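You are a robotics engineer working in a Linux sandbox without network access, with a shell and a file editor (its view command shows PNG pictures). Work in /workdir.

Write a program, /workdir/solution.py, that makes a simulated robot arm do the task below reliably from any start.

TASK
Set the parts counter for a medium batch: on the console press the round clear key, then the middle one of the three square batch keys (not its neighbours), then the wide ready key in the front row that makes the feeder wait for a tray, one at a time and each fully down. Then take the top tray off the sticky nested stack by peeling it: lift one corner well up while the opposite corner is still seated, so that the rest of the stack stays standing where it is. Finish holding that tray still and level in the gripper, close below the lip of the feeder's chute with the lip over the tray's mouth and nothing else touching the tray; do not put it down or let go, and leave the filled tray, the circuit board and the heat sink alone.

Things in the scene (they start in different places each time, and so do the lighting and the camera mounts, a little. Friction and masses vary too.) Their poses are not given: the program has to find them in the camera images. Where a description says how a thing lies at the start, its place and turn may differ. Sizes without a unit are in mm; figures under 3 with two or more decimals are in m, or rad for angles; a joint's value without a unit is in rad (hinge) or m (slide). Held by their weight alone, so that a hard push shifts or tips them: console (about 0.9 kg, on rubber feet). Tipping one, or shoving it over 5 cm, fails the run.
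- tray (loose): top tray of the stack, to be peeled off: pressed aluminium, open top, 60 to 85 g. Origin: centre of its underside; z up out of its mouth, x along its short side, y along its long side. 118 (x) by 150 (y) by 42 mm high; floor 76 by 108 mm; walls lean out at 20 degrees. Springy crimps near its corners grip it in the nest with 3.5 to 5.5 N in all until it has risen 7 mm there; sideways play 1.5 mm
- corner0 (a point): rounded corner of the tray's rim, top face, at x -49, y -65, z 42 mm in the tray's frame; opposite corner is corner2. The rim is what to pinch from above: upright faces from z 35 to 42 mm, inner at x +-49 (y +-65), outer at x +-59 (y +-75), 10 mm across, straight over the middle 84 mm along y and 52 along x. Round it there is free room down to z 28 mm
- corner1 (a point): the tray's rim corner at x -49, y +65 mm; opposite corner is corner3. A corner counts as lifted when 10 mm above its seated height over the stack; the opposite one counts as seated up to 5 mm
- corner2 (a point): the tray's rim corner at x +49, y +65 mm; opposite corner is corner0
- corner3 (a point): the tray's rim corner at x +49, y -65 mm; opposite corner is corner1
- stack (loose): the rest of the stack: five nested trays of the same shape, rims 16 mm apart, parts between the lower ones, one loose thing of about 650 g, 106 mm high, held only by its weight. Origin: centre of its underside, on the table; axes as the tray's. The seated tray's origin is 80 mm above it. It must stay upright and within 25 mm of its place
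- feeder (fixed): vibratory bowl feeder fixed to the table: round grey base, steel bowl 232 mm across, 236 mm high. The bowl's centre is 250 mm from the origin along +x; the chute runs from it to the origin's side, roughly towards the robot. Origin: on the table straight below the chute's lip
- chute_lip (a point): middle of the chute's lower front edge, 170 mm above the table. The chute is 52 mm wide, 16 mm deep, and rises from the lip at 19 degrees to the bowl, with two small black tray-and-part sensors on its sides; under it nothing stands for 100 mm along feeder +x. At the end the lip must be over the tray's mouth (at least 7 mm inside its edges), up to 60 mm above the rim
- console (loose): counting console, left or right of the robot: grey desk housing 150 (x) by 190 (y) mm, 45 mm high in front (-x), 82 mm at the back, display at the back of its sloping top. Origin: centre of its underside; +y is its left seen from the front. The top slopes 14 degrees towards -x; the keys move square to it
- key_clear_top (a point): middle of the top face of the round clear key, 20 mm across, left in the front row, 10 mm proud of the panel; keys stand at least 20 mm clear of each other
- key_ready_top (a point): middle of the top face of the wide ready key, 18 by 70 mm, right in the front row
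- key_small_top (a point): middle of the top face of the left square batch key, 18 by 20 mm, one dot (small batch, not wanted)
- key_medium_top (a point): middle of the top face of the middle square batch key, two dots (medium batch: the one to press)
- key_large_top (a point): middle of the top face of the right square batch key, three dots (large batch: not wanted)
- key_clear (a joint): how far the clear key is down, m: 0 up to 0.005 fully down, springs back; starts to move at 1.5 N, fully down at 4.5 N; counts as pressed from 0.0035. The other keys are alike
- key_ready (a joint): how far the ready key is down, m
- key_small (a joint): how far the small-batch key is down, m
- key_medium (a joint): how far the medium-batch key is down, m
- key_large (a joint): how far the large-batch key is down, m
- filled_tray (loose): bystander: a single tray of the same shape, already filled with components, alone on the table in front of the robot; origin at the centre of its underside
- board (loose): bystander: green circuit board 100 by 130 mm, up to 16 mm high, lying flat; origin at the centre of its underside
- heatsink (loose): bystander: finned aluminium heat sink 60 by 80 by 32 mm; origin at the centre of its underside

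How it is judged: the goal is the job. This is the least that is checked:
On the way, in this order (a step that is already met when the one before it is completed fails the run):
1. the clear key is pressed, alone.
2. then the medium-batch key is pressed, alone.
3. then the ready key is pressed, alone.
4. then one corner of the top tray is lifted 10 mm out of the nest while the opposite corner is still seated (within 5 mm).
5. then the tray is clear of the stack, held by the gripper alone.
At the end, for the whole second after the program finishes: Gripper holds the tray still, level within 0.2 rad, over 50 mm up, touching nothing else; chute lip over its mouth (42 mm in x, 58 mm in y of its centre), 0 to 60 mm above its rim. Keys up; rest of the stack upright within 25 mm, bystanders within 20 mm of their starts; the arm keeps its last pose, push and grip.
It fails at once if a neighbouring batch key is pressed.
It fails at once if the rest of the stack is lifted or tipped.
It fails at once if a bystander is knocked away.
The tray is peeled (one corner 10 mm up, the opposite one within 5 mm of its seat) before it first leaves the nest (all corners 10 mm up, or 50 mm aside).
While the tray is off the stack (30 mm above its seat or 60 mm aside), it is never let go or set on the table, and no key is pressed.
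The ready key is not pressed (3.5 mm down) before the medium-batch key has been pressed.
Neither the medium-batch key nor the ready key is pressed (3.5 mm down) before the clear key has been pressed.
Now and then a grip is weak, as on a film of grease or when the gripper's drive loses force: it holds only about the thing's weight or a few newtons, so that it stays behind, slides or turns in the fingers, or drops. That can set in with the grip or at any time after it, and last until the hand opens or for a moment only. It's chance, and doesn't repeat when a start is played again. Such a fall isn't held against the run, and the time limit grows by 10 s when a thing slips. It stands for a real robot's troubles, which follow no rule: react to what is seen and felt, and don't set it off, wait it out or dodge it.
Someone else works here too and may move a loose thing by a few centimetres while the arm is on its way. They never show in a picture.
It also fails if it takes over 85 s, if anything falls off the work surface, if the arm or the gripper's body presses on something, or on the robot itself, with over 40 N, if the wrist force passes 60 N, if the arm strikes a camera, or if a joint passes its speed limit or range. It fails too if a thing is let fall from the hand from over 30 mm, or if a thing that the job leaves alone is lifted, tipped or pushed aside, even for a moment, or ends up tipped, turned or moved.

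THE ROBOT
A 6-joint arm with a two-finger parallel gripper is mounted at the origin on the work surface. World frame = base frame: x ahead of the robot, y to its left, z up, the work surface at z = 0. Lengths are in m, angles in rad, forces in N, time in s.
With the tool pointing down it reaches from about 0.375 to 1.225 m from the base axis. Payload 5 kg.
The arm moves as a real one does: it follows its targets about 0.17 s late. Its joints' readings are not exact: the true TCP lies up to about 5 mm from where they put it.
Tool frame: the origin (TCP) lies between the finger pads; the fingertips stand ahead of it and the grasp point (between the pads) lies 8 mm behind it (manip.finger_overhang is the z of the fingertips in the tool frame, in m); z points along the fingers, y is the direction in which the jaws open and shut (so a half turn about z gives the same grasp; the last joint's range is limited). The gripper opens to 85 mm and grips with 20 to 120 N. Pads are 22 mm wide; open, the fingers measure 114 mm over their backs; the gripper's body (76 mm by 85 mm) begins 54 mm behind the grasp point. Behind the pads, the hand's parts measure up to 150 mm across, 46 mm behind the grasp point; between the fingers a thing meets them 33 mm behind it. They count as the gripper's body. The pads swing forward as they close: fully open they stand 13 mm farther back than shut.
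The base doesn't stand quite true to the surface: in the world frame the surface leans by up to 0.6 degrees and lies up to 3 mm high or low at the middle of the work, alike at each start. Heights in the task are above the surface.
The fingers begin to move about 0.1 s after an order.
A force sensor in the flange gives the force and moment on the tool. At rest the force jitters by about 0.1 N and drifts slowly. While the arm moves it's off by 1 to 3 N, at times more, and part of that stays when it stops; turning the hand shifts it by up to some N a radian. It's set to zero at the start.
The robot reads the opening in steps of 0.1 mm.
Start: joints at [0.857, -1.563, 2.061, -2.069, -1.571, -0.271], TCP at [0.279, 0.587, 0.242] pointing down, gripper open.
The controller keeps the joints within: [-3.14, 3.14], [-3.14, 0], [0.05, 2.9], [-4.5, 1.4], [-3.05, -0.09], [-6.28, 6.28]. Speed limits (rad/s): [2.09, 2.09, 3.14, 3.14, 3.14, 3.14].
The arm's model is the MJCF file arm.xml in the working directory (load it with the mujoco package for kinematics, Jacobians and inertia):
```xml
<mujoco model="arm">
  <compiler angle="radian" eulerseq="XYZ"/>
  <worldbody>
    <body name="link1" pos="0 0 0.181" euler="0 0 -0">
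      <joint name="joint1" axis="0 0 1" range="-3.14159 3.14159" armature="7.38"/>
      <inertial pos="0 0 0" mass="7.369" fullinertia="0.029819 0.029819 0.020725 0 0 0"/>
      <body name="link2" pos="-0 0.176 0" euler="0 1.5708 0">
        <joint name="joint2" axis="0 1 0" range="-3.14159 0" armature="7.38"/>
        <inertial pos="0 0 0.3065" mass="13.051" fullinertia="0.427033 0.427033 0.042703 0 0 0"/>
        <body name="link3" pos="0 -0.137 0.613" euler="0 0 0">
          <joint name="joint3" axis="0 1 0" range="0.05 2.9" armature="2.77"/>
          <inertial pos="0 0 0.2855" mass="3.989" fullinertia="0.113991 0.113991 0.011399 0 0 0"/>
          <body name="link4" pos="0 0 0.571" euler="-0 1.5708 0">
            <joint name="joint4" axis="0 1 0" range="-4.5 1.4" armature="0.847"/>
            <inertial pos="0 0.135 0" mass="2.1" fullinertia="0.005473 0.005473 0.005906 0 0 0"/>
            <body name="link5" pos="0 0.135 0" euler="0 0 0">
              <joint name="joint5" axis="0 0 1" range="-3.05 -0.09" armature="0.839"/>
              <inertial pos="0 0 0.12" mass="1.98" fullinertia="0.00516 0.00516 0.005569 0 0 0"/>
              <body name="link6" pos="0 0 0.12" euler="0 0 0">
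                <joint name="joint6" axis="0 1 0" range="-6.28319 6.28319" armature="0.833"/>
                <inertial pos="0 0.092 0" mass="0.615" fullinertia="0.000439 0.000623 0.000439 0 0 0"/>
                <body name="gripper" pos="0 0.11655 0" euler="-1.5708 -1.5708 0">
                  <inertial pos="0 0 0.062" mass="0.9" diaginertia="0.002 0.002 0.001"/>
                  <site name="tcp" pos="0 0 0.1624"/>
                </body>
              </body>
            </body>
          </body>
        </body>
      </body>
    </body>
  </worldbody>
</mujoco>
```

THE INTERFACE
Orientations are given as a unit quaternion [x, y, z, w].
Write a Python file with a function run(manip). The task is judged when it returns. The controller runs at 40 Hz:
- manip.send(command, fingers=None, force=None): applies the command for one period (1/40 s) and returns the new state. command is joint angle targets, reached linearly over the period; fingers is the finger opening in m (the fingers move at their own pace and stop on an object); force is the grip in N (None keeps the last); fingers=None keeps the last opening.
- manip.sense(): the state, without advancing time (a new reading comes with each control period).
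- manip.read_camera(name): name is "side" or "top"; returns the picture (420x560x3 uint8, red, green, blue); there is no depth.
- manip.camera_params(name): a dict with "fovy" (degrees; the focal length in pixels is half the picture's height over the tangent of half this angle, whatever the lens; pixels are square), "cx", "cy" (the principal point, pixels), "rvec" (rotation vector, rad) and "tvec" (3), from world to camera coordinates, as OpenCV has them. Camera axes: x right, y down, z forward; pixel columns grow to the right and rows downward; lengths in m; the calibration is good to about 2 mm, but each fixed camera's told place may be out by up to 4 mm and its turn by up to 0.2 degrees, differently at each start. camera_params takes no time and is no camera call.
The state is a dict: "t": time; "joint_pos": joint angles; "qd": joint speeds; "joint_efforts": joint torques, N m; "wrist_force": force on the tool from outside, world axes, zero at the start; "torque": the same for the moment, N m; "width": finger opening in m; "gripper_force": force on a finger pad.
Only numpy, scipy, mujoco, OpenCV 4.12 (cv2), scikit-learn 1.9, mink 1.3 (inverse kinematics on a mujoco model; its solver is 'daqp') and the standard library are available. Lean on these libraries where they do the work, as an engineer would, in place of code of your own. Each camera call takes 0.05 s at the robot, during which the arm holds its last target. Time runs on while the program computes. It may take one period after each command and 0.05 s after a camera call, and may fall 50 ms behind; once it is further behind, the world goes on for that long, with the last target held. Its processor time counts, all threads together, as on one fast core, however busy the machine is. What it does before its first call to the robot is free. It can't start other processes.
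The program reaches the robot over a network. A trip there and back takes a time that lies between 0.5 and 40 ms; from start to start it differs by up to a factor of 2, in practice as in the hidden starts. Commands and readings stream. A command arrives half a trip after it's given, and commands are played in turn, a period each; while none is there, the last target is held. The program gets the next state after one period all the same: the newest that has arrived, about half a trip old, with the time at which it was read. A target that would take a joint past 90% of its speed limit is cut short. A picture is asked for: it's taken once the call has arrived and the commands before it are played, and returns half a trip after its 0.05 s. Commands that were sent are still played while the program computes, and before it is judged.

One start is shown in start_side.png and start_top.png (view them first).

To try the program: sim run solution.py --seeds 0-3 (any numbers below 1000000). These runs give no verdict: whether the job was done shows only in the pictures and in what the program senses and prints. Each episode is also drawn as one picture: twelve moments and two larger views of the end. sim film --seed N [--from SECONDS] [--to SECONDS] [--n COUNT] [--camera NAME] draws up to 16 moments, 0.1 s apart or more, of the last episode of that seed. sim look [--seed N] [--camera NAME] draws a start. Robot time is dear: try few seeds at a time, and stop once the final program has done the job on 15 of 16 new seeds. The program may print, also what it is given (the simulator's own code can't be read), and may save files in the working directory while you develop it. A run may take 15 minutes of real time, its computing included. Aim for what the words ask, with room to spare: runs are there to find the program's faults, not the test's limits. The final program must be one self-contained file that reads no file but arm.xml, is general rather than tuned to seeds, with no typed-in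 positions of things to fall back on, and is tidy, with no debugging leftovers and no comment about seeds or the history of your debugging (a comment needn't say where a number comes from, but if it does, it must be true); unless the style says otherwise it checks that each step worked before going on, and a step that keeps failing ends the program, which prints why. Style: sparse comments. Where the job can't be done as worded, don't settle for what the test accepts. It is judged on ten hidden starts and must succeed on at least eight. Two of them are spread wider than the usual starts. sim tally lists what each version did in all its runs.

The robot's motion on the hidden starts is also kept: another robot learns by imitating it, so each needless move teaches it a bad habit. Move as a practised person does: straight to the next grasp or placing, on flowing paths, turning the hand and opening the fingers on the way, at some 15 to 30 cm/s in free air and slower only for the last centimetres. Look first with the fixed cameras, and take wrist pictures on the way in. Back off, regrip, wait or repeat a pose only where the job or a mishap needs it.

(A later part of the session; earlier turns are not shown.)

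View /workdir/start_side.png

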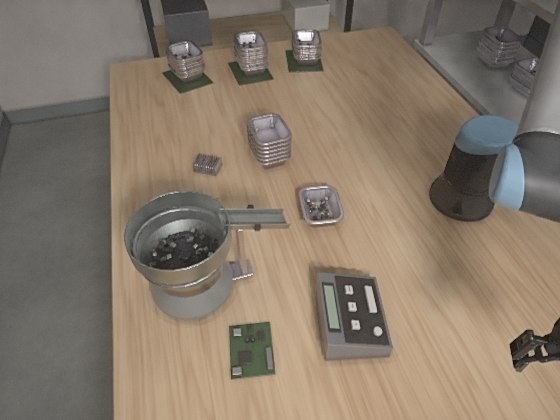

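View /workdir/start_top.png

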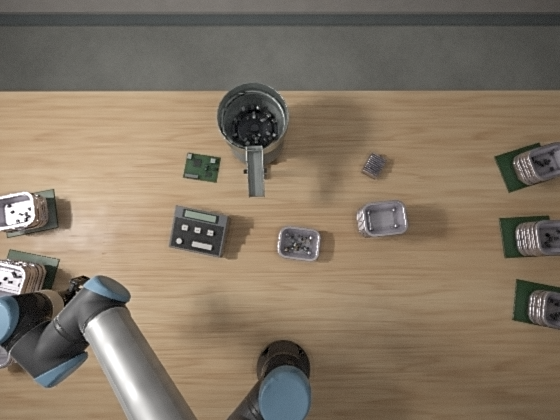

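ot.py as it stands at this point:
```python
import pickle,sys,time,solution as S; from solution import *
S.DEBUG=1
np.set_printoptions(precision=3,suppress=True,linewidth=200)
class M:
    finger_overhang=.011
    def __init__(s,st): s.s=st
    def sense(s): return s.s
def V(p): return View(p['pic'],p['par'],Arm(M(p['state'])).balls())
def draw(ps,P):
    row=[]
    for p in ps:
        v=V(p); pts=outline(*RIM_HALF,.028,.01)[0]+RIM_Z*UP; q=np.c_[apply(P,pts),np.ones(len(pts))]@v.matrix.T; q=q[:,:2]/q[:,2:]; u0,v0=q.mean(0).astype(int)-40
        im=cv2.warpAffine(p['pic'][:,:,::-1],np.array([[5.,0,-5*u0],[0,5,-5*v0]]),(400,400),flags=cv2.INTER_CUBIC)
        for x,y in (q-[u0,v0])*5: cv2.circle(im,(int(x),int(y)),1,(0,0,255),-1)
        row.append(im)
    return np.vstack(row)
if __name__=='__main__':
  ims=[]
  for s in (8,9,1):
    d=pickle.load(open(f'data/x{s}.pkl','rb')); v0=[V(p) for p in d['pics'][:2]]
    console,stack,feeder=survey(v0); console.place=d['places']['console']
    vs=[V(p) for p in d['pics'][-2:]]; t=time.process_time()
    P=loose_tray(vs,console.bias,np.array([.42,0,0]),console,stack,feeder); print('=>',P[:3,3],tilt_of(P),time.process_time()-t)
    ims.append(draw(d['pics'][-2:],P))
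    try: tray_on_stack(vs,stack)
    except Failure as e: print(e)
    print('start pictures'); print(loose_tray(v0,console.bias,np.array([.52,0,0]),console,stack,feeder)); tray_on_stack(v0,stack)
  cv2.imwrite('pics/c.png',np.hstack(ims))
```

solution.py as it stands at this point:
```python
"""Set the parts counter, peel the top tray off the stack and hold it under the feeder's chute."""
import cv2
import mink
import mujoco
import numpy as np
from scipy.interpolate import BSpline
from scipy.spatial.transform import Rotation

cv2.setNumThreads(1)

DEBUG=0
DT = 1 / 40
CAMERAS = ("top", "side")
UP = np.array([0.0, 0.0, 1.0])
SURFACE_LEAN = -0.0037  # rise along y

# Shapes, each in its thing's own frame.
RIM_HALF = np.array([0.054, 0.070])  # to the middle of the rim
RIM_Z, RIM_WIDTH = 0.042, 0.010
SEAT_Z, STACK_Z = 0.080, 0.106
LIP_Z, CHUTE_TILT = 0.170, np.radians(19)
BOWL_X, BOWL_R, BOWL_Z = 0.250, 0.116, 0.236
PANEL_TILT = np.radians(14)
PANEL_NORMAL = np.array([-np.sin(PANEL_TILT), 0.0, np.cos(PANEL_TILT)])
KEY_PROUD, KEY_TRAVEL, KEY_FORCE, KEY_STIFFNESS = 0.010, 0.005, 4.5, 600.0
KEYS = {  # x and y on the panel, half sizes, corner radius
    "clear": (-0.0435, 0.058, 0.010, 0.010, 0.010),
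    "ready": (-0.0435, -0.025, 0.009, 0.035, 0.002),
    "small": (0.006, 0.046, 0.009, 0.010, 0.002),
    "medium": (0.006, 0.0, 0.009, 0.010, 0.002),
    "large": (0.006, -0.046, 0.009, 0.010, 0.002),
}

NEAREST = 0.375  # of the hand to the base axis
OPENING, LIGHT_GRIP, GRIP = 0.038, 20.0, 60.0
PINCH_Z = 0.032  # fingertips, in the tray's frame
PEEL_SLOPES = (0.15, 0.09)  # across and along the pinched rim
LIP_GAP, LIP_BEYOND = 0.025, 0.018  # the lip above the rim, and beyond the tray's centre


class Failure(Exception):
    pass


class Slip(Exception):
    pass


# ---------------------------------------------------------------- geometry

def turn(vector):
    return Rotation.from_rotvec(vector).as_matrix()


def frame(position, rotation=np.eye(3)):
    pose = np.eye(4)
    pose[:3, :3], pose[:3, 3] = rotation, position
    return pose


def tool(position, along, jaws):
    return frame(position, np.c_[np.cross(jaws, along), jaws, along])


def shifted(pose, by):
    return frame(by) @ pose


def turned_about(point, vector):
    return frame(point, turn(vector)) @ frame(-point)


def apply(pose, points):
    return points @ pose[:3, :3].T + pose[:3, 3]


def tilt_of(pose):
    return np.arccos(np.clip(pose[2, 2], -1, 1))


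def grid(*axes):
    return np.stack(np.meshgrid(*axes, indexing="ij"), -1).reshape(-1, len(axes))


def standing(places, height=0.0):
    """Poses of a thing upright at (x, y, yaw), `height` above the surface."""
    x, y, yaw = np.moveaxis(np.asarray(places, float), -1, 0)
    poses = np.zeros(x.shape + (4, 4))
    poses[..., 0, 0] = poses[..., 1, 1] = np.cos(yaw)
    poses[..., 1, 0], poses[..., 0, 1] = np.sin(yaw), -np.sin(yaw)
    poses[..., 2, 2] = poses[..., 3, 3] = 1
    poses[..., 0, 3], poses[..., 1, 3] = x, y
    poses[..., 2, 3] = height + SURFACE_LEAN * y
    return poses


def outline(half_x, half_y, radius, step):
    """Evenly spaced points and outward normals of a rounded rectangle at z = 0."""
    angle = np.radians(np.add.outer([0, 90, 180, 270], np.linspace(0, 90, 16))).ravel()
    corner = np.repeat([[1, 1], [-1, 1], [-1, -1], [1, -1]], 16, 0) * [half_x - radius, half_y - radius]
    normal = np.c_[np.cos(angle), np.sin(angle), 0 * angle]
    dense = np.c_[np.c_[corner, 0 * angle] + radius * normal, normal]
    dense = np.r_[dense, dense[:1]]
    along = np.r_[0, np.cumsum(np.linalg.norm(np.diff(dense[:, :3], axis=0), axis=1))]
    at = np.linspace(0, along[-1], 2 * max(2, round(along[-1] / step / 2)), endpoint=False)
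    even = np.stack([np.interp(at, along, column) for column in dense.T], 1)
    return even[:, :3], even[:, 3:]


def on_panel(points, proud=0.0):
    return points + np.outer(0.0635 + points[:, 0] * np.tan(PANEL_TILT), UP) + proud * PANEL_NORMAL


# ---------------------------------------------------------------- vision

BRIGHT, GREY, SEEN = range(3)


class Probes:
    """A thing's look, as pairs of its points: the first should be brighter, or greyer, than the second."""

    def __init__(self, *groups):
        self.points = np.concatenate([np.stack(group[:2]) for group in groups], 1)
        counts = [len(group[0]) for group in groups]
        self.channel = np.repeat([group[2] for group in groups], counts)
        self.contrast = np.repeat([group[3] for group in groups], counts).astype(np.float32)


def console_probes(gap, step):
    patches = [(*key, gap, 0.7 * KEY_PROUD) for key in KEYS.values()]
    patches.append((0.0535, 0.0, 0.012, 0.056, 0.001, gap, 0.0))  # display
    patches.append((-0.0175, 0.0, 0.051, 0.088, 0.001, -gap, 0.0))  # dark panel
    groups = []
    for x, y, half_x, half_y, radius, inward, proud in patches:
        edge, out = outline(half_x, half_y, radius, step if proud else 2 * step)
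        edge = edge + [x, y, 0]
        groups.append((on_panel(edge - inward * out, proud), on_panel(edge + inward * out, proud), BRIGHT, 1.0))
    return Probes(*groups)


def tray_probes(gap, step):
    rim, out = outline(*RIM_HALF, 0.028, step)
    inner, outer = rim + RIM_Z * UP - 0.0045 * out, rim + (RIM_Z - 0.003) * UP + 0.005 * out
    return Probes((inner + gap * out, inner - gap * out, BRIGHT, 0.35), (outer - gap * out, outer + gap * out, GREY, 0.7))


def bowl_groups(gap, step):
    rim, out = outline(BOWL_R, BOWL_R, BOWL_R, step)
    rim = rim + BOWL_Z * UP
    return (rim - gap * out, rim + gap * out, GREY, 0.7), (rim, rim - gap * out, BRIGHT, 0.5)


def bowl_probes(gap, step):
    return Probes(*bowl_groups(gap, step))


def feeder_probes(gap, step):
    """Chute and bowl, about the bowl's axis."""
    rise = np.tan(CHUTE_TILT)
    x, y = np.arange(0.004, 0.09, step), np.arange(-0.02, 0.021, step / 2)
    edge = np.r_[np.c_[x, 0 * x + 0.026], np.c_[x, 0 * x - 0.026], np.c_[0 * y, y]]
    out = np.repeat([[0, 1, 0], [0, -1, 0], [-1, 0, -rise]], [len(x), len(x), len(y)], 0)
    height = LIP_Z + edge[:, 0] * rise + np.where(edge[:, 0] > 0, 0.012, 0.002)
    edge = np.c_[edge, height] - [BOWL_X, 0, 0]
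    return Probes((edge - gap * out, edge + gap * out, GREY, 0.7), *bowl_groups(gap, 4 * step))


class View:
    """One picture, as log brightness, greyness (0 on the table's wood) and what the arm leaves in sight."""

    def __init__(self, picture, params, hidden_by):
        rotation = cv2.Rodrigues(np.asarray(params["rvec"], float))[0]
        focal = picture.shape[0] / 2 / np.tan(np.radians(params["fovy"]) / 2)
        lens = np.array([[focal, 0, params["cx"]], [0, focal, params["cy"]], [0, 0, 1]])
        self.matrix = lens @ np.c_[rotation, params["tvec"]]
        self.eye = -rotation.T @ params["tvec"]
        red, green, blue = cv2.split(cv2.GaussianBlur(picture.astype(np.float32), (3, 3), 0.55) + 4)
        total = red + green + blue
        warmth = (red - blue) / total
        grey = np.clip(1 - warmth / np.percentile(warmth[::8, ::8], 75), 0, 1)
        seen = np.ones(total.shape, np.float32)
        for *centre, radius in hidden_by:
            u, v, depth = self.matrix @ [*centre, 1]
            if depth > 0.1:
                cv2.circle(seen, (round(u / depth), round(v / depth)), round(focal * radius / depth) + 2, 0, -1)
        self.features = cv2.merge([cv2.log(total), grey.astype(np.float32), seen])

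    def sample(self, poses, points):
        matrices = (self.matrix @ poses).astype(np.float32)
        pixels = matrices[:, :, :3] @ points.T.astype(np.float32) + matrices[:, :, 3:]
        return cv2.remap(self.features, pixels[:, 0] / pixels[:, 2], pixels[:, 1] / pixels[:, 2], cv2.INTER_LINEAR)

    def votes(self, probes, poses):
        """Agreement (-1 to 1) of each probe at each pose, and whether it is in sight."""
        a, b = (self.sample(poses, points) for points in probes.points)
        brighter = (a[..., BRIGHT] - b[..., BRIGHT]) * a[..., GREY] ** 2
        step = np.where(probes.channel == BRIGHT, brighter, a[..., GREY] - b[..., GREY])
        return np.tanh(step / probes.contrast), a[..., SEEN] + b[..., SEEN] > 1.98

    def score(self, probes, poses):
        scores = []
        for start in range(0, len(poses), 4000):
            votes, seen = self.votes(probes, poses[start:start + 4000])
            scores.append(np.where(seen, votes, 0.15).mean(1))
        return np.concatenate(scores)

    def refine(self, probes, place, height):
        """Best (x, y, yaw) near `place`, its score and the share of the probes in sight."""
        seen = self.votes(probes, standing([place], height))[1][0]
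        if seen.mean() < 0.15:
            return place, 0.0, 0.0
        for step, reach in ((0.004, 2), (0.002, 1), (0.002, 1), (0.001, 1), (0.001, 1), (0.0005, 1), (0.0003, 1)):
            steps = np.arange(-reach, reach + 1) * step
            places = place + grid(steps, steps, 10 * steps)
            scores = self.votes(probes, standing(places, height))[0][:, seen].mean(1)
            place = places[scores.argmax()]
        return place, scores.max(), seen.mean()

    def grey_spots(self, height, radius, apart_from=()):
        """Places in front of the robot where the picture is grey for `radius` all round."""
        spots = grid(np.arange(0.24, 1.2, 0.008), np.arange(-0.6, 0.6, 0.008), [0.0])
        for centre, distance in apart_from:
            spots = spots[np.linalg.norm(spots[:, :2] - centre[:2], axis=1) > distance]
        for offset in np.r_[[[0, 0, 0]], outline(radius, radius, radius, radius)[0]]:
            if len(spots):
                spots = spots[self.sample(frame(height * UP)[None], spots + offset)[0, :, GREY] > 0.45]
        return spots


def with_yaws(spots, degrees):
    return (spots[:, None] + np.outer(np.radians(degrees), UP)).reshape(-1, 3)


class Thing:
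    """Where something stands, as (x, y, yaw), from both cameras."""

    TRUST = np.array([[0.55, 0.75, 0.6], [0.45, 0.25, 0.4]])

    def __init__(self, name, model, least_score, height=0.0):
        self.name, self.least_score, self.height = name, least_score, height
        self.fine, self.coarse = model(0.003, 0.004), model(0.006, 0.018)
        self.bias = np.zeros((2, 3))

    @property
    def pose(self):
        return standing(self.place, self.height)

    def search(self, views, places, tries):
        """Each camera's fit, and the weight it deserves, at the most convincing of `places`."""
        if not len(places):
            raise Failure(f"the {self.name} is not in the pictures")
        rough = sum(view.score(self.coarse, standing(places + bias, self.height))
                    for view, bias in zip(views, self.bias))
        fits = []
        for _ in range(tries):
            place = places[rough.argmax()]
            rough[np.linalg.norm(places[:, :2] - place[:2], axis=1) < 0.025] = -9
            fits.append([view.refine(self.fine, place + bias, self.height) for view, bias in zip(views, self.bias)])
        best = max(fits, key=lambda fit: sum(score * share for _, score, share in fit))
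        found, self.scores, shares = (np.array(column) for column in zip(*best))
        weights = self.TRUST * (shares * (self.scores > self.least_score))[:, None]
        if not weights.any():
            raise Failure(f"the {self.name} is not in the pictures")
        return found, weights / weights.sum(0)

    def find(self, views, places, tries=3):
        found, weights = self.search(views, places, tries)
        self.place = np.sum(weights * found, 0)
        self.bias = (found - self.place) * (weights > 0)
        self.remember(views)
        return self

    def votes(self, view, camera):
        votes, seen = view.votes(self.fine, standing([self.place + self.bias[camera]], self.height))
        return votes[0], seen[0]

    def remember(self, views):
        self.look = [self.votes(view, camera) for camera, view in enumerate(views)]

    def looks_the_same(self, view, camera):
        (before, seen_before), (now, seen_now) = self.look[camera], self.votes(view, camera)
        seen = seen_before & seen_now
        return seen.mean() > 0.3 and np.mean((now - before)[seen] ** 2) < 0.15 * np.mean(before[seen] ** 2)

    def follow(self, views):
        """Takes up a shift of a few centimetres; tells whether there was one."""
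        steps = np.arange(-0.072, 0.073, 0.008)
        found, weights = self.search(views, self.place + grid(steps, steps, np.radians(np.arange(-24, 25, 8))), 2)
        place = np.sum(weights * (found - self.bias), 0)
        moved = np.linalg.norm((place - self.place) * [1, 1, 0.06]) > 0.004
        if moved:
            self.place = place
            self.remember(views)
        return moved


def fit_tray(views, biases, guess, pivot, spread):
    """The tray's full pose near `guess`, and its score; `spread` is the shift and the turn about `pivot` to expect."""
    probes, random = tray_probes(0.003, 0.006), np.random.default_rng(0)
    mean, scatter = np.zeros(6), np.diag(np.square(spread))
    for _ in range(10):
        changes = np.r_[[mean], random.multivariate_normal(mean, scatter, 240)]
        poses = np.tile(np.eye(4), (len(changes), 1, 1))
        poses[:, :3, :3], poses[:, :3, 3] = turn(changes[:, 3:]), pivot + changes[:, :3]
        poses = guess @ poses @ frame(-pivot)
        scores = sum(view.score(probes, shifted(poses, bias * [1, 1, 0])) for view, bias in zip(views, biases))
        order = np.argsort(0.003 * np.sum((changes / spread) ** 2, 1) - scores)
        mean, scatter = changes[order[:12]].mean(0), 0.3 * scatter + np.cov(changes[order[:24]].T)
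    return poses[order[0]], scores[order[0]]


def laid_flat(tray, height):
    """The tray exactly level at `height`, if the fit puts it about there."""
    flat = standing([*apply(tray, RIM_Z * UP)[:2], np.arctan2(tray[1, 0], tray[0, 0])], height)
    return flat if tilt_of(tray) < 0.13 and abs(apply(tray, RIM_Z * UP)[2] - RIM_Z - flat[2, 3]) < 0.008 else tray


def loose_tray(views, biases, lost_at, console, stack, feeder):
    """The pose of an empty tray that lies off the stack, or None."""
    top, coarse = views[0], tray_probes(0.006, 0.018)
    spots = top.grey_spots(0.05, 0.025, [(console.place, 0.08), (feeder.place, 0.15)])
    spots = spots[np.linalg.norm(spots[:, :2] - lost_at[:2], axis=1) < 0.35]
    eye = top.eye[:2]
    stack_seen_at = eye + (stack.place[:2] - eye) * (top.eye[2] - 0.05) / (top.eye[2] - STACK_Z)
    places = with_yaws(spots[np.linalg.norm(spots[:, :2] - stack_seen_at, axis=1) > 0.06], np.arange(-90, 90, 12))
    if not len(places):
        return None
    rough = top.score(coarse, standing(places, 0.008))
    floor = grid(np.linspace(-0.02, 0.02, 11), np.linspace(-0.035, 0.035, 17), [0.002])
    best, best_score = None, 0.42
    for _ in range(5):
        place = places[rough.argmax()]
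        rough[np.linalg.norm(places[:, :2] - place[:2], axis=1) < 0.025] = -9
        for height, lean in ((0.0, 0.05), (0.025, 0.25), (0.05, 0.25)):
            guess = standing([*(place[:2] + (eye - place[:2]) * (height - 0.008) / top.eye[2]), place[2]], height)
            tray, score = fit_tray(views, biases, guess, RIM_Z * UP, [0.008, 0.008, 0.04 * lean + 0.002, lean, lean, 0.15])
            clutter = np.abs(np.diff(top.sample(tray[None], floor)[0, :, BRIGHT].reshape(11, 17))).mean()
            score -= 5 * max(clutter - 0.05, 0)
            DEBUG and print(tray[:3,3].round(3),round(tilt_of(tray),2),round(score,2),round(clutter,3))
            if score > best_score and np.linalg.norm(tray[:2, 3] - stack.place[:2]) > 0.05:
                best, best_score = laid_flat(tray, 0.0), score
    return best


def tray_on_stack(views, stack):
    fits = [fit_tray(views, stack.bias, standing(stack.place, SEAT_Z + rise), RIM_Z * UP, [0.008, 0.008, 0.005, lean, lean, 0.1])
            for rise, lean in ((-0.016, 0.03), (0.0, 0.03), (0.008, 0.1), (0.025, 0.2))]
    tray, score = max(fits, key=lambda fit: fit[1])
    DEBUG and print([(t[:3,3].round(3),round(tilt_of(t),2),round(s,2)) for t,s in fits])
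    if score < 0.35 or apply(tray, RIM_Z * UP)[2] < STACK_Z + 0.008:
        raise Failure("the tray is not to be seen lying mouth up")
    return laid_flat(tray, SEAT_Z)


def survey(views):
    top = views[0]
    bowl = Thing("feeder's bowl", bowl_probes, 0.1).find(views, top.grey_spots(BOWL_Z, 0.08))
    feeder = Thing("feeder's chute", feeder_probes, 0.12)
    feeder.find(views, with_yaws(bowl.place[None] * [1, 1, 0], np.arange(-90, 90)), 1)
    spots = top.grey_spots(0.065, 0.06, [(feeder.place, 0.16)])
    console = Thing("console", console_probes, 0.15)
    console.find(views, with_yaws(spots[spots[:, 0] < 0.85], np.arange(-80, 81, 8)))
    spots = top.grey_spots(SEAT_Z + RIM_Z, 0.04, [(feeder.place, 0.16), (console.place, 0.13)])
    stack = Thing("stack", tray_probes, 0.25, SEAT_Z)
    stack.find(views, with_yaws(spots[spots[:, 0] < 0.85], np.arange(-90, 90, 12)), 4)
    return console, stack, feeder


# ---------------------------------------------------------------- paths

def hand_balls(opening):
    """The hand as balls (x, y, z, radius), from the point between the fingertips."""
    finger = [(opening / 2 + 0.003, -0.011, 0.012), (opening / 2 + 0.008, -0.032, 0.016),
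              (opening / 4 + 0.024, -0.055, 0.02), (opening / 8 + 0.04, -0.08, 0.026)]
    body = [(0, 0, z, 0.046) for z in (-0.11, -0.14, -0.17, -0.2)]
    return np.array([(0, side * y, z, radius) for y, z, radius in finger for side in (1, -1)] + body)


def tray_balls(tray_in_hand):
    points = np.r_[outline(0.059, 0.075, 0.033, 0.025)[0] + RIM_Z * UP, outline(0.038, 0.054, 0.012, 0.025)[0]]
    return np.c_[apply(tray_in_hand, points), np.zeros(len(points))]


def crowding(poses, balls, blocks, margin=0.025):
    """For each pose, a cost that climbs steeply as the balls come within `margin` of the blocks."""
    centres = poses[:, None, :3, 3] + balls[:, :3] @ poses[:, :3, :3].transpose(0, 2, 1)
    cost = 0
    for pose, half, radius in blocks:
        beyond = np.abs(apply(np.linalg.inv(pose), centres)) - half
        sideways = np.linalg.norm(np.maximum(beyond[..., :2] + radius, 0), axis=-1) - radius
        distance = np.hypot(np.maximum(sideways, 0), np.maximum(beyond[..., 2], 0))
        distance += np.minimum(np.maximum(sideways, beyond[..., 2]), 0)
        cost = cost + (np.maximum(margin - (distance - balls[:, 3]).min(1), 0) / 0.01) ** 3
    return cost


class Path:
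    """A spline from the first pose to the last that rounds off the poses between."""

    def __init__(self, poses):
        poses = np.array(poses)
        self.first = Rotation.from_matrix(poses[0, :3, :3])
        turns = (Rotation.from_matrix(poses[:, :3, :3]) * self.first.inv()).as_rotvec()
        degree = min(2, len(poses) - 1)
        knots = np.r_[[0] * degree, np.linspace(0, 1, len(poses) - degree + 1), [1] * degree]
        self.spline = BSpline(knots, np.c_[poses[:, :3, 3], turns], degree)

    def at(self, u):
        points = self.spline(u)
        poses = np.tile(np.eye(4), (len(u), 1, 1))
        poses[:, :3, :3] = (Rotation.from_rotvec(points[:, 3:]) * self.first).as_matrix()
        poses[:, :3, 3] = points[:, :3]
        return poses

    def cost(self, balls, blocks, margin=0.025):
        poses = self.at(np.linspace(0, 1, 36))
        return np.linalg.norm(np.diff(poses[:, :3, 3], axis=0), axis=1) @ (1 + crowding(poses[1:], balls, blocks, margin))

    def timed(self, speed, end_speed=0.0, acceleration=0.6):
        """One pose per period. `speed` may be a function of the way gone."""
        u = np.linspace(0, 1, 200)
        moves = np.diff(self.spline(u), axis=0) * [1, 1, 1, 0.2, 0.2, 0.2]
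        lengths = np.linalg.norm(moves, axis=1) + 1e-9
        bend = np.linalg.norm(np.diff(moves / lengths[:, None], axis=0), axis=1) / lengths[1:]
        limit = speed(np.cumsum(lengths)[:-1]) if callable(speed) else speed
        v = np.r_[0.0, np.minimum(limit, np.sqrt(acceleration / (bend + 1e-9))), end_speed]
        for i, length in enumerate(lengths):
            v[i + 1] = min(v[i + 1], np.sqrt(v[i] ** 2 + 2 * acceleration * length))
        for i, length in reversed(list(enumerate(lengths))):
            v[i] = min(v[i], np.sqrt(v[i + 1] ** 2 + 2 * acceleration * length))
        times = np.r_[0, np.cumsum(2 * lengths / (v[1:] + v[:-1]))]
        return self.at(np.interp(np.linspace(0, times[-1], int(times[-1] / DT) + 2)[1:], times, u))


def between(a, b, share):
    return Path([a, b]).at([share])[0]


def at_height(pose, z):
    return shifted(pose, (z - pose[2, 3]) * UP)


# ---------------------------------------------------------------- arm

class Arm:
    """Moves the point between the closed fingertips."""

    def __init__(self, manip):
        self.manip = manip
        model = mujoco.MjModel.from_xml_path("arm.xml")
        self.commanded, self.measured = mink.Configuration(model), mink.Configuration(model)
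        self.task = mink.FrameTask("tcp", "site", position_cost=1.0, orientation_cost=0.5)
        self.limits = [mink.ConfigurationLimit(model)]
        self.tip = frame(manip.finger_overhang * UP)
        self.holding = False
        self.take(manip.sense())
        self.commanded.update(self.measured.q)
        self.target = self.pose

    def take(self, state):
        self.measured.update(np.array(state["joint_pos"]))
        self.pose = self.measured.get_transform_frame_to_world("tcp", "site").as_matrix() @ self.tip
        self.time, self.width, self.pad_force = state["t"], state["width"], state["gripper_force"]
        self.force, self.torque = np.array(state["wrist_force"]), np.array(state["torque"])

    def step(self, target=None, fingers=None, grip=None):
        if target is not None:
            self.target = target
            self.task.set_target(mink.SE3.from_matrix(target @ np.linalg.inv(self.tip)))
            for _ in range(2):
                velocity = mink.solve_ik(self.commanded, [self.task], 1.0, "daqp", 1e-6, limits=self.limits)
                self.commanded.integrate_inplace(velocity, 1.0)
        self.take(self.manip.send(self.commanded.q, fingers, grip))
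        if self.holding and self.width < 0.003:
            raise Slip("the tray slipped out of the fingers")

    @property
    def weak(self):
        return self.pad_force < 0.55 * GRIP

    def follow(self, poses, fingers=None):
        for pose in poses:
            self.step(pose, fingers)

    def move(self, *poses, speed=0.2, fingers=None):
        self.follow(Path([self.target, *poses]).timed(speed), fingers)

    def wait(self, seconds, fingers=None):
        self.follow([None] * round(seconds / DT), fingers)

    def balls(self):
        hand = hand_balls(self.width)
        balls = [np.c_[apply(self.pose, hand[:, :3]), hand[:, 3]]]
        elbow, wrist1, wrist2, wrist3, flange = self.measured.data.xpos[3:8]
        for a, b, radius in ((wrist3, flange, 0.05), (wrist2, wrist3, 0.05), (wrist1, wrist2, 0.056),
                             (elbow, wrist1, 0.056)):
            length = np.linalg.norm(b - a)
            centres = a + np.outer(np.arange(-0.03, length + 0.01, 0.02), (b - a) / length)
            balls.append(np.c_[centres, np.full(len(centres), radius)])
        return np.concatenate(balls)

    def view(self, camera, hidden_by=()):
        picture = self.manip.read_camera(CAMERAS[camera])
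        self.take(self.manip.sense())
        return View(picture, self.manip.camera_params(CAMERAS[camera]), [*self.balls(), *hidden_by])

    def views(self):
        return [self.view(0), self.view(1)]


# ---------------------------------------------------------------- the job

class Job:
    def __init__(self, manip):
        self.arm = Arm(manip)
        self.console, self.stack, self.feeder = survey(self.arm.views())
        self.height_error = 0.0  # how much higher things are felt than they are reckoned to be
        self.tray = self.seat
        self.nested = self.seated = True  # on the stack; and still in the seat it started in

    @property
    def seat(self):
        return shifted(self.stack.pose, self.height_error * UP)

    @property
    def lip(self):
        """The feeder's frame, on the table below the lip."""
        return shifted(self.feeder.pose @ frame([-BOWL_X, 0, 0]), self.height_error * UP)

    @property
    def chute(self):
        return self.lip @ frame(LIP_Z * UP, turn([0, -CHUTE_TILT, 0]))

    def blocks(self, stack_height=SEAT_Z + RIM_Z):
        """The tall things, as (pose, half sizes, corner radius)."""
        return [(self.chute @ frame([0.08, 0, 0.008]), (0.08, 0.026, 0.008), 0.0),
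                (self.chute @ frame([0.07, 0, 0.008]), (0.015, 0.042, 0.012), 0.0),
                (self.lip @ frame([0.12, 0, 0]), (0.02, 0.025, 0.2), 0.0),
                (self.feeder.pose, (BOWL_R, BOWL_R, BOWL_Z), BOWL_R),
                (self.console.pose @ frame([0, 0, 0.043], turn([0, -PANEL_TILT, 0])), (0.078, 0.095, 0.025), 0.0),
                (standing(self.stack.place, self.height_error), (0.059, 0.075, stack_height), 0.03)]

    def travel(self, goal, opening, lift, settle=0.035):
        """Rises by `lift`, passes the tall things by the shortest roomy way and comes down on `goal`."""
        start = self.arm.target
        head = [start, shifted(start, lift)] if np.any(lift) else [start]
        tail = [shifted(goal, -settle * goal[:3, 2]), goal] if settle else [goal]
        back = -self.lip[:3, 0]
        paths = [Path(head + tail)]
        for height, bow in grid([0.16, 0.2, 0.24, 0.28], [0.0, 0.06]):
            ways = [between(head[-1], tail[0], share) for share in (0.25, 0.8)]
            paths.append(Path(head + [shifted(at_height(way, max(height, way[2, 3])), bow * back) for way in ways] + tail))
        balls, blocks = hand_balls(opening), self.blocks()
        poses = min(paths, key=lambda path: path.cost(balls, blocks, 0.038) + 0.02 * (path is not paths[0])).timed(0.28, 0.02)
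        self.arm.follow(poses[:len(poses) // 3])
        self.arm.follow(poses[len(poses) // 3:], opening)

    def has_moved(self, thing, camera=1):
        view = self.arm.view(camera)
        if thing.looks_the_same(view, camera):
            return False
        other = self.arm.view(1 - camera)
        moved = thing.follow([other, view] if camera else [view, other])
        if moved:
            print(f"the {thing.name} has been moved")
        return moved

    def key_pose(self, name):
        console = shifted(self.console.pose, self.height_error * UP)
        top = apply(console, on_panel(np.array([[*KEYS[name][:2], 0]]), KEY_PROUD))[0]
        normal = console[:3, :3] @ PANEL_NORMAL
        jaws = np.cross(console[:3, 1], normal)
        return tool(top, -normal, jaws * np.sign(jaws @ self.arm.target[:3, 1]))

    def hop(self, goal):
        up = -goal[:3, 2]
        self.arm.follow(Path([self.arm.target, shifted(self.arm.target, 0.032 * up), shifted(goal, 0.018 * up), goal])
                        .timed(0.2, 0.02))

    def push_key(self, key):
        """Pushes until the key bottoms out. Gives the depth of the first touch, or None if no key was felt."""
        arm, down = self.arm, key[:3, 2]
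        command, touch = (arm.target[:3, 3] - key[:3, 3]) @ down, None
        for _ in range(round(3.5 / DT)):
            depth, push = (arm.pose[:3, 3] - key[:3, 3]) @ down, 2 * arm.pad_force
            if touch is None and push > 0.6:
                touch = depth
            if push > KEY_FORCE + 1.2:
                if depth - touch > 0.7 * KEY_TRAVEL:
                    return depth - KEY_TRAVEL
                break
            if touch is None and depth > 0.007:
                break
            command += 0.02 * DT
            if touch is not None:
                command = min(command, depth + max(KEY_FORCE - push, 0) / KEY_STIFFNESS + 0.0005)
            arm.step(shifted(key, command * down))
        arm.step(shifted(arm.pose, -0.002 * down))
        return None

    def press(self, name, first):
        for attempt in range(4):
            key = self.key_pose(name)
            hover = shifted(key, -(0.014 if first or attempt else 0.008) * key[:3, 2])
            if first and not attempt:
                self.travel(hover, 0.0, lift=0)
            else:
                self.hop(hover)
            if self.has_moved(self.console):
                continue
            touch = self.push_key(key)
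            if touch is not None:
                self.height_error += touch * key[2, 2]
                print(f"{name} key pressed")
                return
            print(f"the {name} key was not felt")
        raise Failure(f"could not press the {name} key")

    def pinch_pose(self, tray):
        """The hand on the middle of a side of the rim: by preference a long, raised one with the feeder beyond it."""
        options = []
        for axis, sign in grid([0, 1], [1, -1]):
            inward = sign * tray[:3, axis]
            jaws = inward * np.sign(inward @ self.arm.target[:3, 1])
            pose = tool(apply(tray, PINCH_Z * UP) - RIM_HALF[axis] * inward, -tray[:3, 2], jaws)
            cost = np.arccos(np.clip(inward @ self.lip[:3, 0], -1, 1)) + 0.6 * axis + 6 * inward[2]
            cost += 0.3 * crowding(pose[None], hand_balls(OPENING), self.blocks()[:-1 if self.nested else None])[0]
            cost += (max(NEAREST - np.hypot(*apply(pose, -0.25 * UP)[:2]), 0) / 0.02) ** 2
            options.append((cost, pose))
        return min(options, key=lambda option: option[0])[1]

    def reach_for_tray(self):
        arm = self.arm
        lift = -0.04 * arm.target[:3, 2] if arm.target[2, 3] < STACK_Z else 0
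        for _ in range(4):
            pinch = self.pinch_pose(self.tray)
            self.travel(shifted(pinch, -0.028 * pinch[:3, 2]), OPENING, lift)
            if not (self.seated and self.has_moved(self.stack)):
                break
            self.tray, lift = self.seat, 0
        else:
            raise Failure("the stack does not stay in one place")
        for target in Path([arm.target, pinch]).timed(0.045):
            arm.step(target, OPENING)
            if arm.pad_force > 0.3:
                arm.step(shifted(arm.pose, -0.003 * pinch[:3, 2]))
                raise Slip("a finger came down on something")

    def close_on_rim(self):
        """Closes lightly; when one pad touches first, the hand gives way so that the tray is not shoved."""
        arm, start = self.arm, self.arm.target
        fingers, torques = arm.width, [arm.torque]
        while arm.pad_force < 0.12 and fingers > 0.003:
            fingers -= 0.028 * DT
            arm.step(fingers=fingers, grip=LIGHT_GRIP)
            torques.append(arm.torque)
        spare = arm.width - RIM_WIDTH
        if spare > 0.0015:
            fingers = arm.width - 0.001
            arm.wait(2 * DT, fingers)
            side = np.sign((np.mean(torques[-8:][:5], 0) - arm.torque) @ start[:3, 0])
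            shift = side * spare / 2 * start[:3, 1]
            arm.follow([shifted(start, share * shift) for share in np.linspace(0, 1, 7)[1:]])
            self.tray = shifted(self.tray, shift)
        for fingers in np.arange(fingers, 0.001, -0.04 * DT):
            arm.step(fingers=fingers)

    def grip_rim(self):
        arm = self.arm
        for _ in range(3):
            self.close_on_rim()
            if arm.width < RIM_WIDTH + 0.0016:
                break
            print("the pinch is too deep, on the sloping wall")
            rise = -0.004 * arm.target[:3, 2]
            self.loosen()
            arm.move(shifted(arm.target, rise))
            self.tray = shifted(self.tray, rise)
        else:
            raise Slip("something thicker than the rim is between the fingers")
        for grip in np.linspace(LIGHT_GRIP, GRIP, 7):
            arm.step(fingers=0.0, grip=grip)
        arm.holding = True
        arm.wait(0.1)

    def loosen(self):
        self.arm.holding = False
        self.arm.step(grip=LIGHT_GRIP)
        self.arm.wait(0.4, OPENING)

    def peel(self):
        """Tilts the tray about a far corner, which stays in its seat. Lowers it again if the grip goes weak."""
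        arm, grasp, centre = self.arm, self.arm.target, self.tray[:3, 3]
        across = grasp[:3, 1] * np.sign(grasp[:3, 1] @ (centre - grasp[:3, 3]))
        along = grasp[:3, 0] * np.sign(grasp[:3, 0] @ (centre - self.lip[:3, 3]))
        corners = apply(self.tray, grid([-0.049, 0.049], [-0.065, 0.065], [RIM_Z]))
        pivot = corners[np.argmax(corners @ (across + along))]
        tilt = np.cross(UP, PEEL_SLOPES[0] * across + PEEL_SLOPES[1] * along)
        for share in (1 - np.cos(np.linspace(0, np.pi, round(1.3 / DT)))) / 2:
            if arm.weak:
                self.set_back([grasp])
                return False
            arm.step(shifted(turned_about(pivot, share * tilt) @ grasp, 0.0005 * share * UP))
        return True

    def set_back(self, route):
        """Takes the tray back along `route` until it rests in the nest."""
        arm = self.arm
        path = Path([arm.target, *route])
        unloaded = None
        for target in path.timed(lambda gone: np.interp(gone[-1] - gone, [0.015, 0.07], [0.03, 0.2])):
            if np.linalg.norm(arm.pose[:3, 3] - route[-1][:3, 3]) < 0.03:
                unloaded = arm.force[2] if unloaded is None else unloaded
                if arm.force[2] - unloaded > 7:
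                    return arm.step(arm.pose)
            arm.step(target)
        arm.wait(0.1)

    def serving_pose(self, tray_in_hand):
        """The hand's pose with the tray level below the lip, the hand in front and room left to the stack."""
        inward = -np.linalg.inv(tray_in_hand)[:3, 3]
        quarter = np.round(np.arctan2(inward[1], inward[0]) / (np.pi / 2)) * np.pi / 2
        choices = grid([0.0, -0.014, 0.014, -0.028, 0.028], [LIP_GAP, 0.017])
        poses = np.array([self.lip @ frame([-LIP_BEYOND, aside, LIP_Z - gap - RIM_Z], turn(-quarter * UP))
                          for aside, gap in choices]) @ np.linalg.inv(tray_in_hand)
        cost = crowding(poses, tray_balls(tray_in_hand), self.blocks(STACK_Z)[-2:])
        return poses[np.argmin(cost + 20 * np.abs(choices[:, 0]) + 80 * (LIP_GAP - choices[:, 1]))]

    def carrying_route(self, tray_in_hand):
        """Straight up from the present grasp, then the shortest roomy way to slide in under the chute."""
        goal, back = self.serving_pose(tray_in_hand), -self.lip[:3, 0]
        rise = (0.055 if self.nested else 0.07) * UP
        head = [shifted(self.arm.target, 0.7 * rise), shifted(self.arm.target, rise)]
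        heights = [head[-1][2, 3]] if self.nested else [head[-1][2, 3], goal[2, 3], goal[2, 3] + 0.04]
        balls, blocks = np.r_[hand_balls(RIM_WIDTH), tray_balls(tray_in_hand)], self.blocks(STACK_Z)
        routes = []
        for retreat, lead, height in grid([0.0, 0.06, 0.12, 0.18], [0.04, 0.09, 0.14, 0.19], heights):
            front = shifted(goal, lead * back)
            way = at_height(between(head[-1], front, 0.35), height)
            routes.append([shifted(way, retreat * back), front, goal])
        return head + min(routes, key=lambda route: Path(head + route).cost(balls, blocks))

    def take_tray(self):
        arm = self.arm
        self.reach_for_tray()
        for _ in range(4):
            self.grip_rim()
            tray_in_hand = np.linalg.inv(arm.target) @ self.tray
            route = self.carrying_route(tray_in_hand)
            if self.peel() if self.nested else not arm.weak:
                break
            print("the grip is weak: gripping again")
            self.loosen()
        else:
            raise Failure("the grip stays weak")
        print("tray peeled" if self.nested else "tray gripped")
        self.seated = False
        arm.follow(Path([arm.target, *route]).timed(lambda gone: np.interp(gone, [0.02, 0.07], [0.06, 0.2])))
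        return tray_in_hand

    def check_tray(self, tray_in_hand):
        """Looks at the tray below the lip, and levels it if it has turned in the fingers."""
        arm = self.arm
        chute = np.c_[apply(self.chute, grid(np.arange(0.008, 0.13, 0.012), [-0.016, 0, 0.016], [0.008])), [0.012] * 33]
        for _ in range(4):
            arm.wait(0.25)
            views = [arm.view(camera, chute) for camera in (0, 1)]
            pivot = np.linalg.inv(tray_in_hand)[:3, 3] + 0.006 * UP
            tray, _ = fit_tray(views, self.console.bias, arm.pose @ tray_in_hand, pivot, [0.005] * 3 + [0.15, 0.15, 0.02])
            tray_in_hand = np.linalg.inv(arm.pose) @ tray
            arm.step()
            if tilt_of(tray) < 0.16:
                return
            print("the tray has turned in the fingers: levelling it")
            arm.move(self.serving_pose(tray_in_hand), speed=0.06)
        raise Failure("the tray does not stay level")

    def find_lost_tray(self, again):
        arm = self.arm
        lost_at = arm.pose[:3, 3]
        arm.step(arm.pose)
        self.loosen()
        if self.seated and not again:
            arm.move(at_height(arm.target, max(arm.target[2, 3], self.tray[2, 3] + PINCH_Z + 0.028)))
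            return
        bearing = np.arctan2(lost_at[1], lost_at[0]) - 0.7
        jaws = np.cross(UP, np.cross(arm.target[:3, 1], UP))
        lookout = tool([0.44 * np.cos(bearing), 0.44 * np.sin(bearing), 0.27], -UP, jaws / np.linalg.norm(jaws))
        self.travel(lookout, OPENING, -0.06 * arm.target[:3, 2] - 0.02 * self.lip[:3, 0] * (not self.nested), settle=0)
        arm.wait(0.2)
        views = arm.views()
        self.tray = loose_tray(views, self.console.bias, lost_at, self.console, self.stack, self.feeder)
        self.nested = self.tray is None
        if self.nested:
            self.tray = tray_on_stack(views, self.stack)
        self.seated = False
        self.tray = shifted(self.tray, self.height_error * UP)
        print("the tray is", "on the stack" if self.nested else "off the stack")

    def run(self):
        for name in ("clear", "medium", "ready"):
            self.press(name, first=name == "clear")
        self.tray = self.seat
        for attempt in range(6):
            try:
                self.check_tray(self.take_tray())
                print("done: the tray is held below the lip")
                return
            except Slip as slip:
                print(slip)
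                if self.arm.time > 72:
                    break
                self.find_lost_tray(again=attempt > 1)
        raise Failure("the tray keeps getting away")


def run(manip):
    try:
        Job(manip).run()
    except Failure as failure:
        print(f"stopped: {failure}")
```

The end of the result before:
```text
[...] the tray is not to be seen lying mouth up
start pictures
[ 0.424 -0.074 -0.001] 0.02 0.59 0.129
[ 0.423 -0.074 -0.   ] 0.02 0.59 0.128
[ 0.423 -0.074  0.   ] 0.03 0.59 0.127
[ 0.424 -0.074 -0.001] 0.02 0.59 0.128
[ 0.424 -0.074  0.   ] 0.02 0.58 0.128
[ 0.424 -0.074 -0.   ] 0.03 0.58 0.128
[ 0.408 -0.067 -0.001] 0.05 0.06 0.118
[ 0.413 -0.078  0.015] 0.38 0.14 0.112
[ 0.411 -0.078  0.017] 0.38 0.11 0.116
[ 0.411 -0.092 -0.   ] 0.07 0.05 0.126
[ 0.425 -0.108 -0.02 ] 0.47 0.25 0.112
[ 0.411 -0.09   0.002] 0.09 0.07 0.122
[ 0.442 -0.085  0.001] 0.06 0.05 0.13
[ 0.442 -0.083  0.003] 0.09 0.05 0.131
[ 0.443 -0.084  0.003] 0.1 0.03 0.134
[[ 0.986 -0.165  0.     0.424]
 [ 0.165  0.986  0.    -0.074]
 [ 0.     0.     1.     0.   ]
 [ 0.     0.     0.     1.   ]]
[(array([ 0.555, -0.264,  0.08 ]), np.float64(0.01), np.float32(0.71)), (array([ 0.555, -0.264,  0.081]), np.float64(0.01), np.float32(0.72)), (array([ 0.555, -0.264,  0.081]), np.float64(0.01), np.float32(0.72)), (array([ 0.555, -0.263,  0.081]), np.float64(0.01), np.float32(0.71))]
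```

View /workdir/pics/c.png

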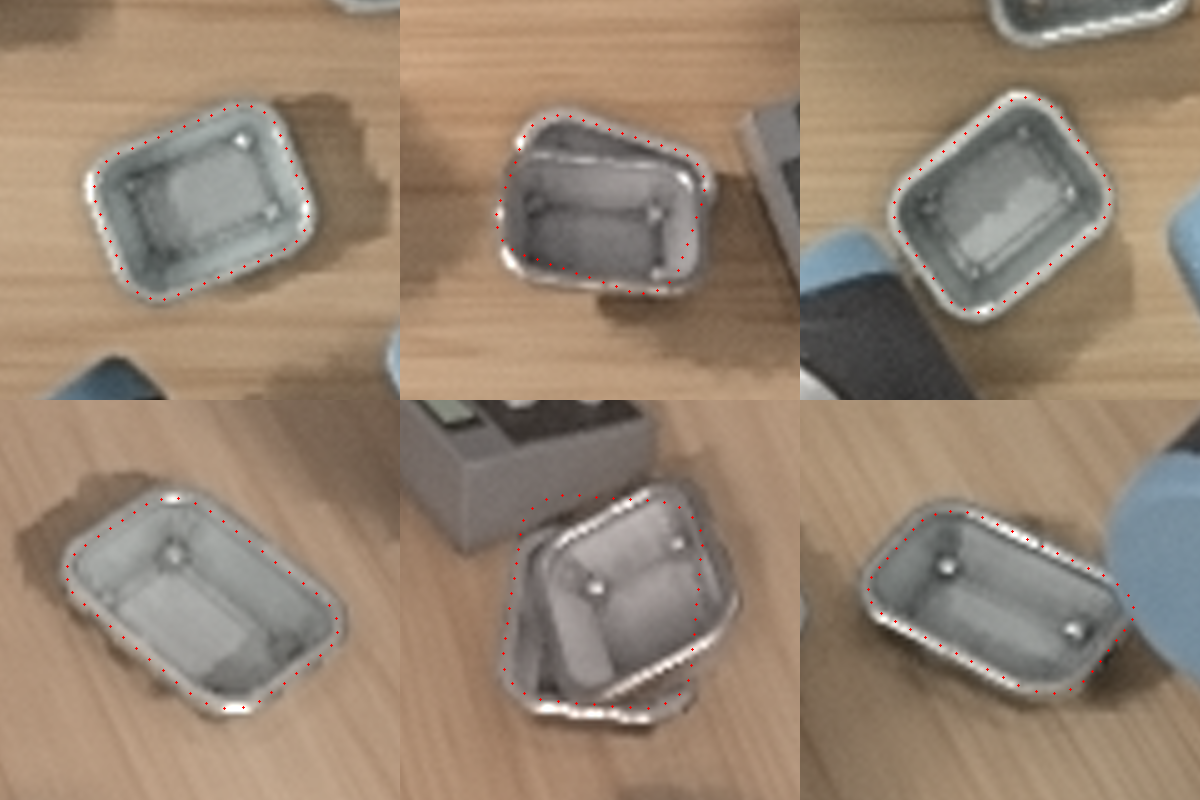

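```bash
cd /workdir; python - <<'E'
s=open('solution.py').read()
a=s.index('def loose_tray'); b=s.index('def tray_on_stack')
s=s[:a]+'''def loose_tray(views, biases, first_views, lost_at, stack):
    """The pose of an empty tray that has come to lie off the stack, or None."""
    top, coarse = views[0], tray_probes(0.005, 0.018)

    def slid(poses, rise):
        sight = top.eye - poses[:, :3, 3] - RIM_Z * poses[:, :3, 2]
        slid = poses.copy()
        slid[:, :3, 3] += rise * sight / sight[:, 2:]
        return slid

    spots = top.grey_spots(RIM_Z, 0.028)
    patch = grid(np.linspace(-0.02, 0.02, 7), np.linspace(-0.02, 0.02, 7), [RIM_Z])
    now, before = (view.sample(standing(spots), patch) for view in (top, first_views[0]))
    change = (now - before)[..., BRIGHT].std(1) + np.abs(now - before)[..., GREY].mean(1)
    spots = spots[(change > 0.2) & (now[..., SEEN].mean(1) > 0.5) & (np.linalg.norm(spots[:, :2] - lost_at[:2], axis=1) < 0.35)]
    if not len(spots):
        return None
    leans = [(0, 0, 0)] + [(size * np.cos(a), size * np.sin(a), 0) for size in (0.4, 0.7) for a in np.arange(8) * np.pi / 4]
    leans = np.array([turned_about(RIM_Z * UP, lean) for lean in leans])
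    poses = (standing(with_yaws(spots, np.arange(-90, 90, 12)))[:, None] @ leans).reshape(-1, 4, 4)
    poses = poses[np.argsort(-top.score(coarse, poses, first_views[0]))[:1500]]
    poses = np.concatenate([slid(poses, rise) for rise in np.arange(0, 0.08, 0.008)])
    rough = joint_score(views, biases, coarse, poses, first_views)
    floor = grid(np.linspace(-0.02, 0.02, 11), np.linspace(-0.035, 0.035, 17), [0.002])
    best, best_score = None, 0.36
    for _ in range(10):
        guess = poses[rough.argmax()]
        rough[np.abs(poses[:, :3, 2:] - guess[:3, 2:]).max(1) @ [0.04, 1] < 0.022] = -9
        tray, score = fit_tray(views, biases, guess, RIM_Z * UP, [0.008] * 3 + [0.15] * 3, first_views)
        clutter = np.abs(np.diff(top.sample(tray[None], floor)[0, :, BRIGHT].reshape(11, 17))).mean()
        DEBUG and print(len(spots),tray[:3,3].round(3),round(tilt_of(tray),2),round(score,2),round(clutter,3))
        if score > best_score and clutter < 0.07 and np.linalg.norm(tray[:2, 3] - stack.place[:2]) > 0.05:
            best, best_score = laid_flat(tray, 0.0), score
    return best


'''+s[b:]
s=s.replace('''def fit_tray(views, biases, guess, pivot, spread):''','''def joint_score(views, biases, probes, poses, first_views):
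    return sum(view.score(probes, shifted(poses, bias * [1, 1, 0]), first)
               for view, bias, first in zip(views, biases, first_views))


def fit_tray(views, biases, guess, pivot, spread, first_views=(None, None)):''')
s=s.replace("sum(view.score(probes, shifted(poses, bias * [1, 1, 0])) for view, bias in zip(views, biases))","joint_score(views, biases, probes, poses, first_views)")
s=s.replace('''    def score(self, probes, poses):
        scores = []
        for start in range(0, len(poses), 4000):
            votes, seen = self.votes(probes, poses[start:start + 4000])
''','''    def score(self, probes, poses, earlier=None):
        """Mean agreement at each pose; edges that were already in the `earlier` view count for less."""
        scores = []
        for batch in np.split(poses, range(1000, len(poses), 1000)):
            votes, seen = self.votes(probes, batch)
            if earlier is not None:
                votes -= 0.7 * np.clip(earlier.votes(probes, batch)[0], 0, np.maximum(votes, 0))
''')
s=s.replace("loose_tray(views, self.console.bias, lost_at, self.console, self.stack, self.feeder)","loose_tray(views, self.console.bias, self.first_views, lost_at, self.stack)")
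s=s.replace("        self.console, self.stack, self.feeder = survey(self.arm.views())","        self.first_views = self.arm.views()\n        self.console, self.stack, self.feeder = survey(self.first_views)")
open('solution.py','w').write(s)
s=open('ot.py').read()
s=s.replace("loose_tray(vs,console.bias,np.array([.42,0,0]),console,stack,feeder)","loose_tray(vs,console.bias,v0,np.array([.42,0,0]),stack)")
s=s[:s.index("    try: tray_on")]+"  cv2.imwrite('pics/c.png',np.hstack(ims))\n"
open('ot.py','w').write(s)
E
OPENBLAS_NUM_THREADS=1 python ot.py
```

View /workdir/pics/c.png

```text
316 [ 0.324  0.068 -0.001] 0.01 0.68 0.022
316 [ 0.324  0.068 -0.001] 0.02 0.68 0.022
316 [ 0.324  0.068 -0.001] 0.02 0.68 0.022
316 [ 0.324  0.068 -0.   ] 0.02 0.68 0.022
316 [0.325 0.068 0.001] 0.02 0.67 0.022
316 [ 0.324  0.068 -0.001] 0.02 0.68 0.022
316 [ 0.325  0.068 -0.001] 0.01 0.68 0.022
316 [ 0.324  0.068 -0.   ] 0.02 0.67 0.022
316 [ 0.325  0.068 -0.   ] 0.01 0.68 0.022
316 [ 0.324  0.068 -0.001] 0.02 0.68 0.022
=> [ 0.324  0.068 -0.   ] 0.0 2.274517586
312 [ 0.494 -0.3    0.017] 0.1 0.42 0.096
312 [ 0.478 -0.25   0.021] 0.13 0.43 0.102
312 [ 0.485 -0.254  0.057] 0.44 0.34 0.122
312 [ 0.495 -0.301  0.017] 0.13 0.42 0.098
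312 [ 0.479 -0.249  0.021] 0.15 0.43 0.104
312 [ 0.46  -0.21   0.018] 0.73 0.36 0.053
312 [ 0.479 -0.251  0.02 ] 0.15 0.43 0.105
312 [ 0.49  -0.297  0.02 ] 0.19 0.4 0.085
312 [ 0.476 -0.266  0.014] 0.35 0.35 0.092
312 [ 0.495 -0.331  0.026] 0.74 0.36 0.072
Traceback (most recent call last):
  File "/workdir/ot.py", line 23, in <module>
    P=loose_tray(vs,console.bias,v0,np.array([.42,0,0]),stack); print('=>',P[:3,3],tilt_of(P),time.process_time()-t)
                                                                           ~^^^^^^
TypeError: 'NoneType' object is not subscriptable
```

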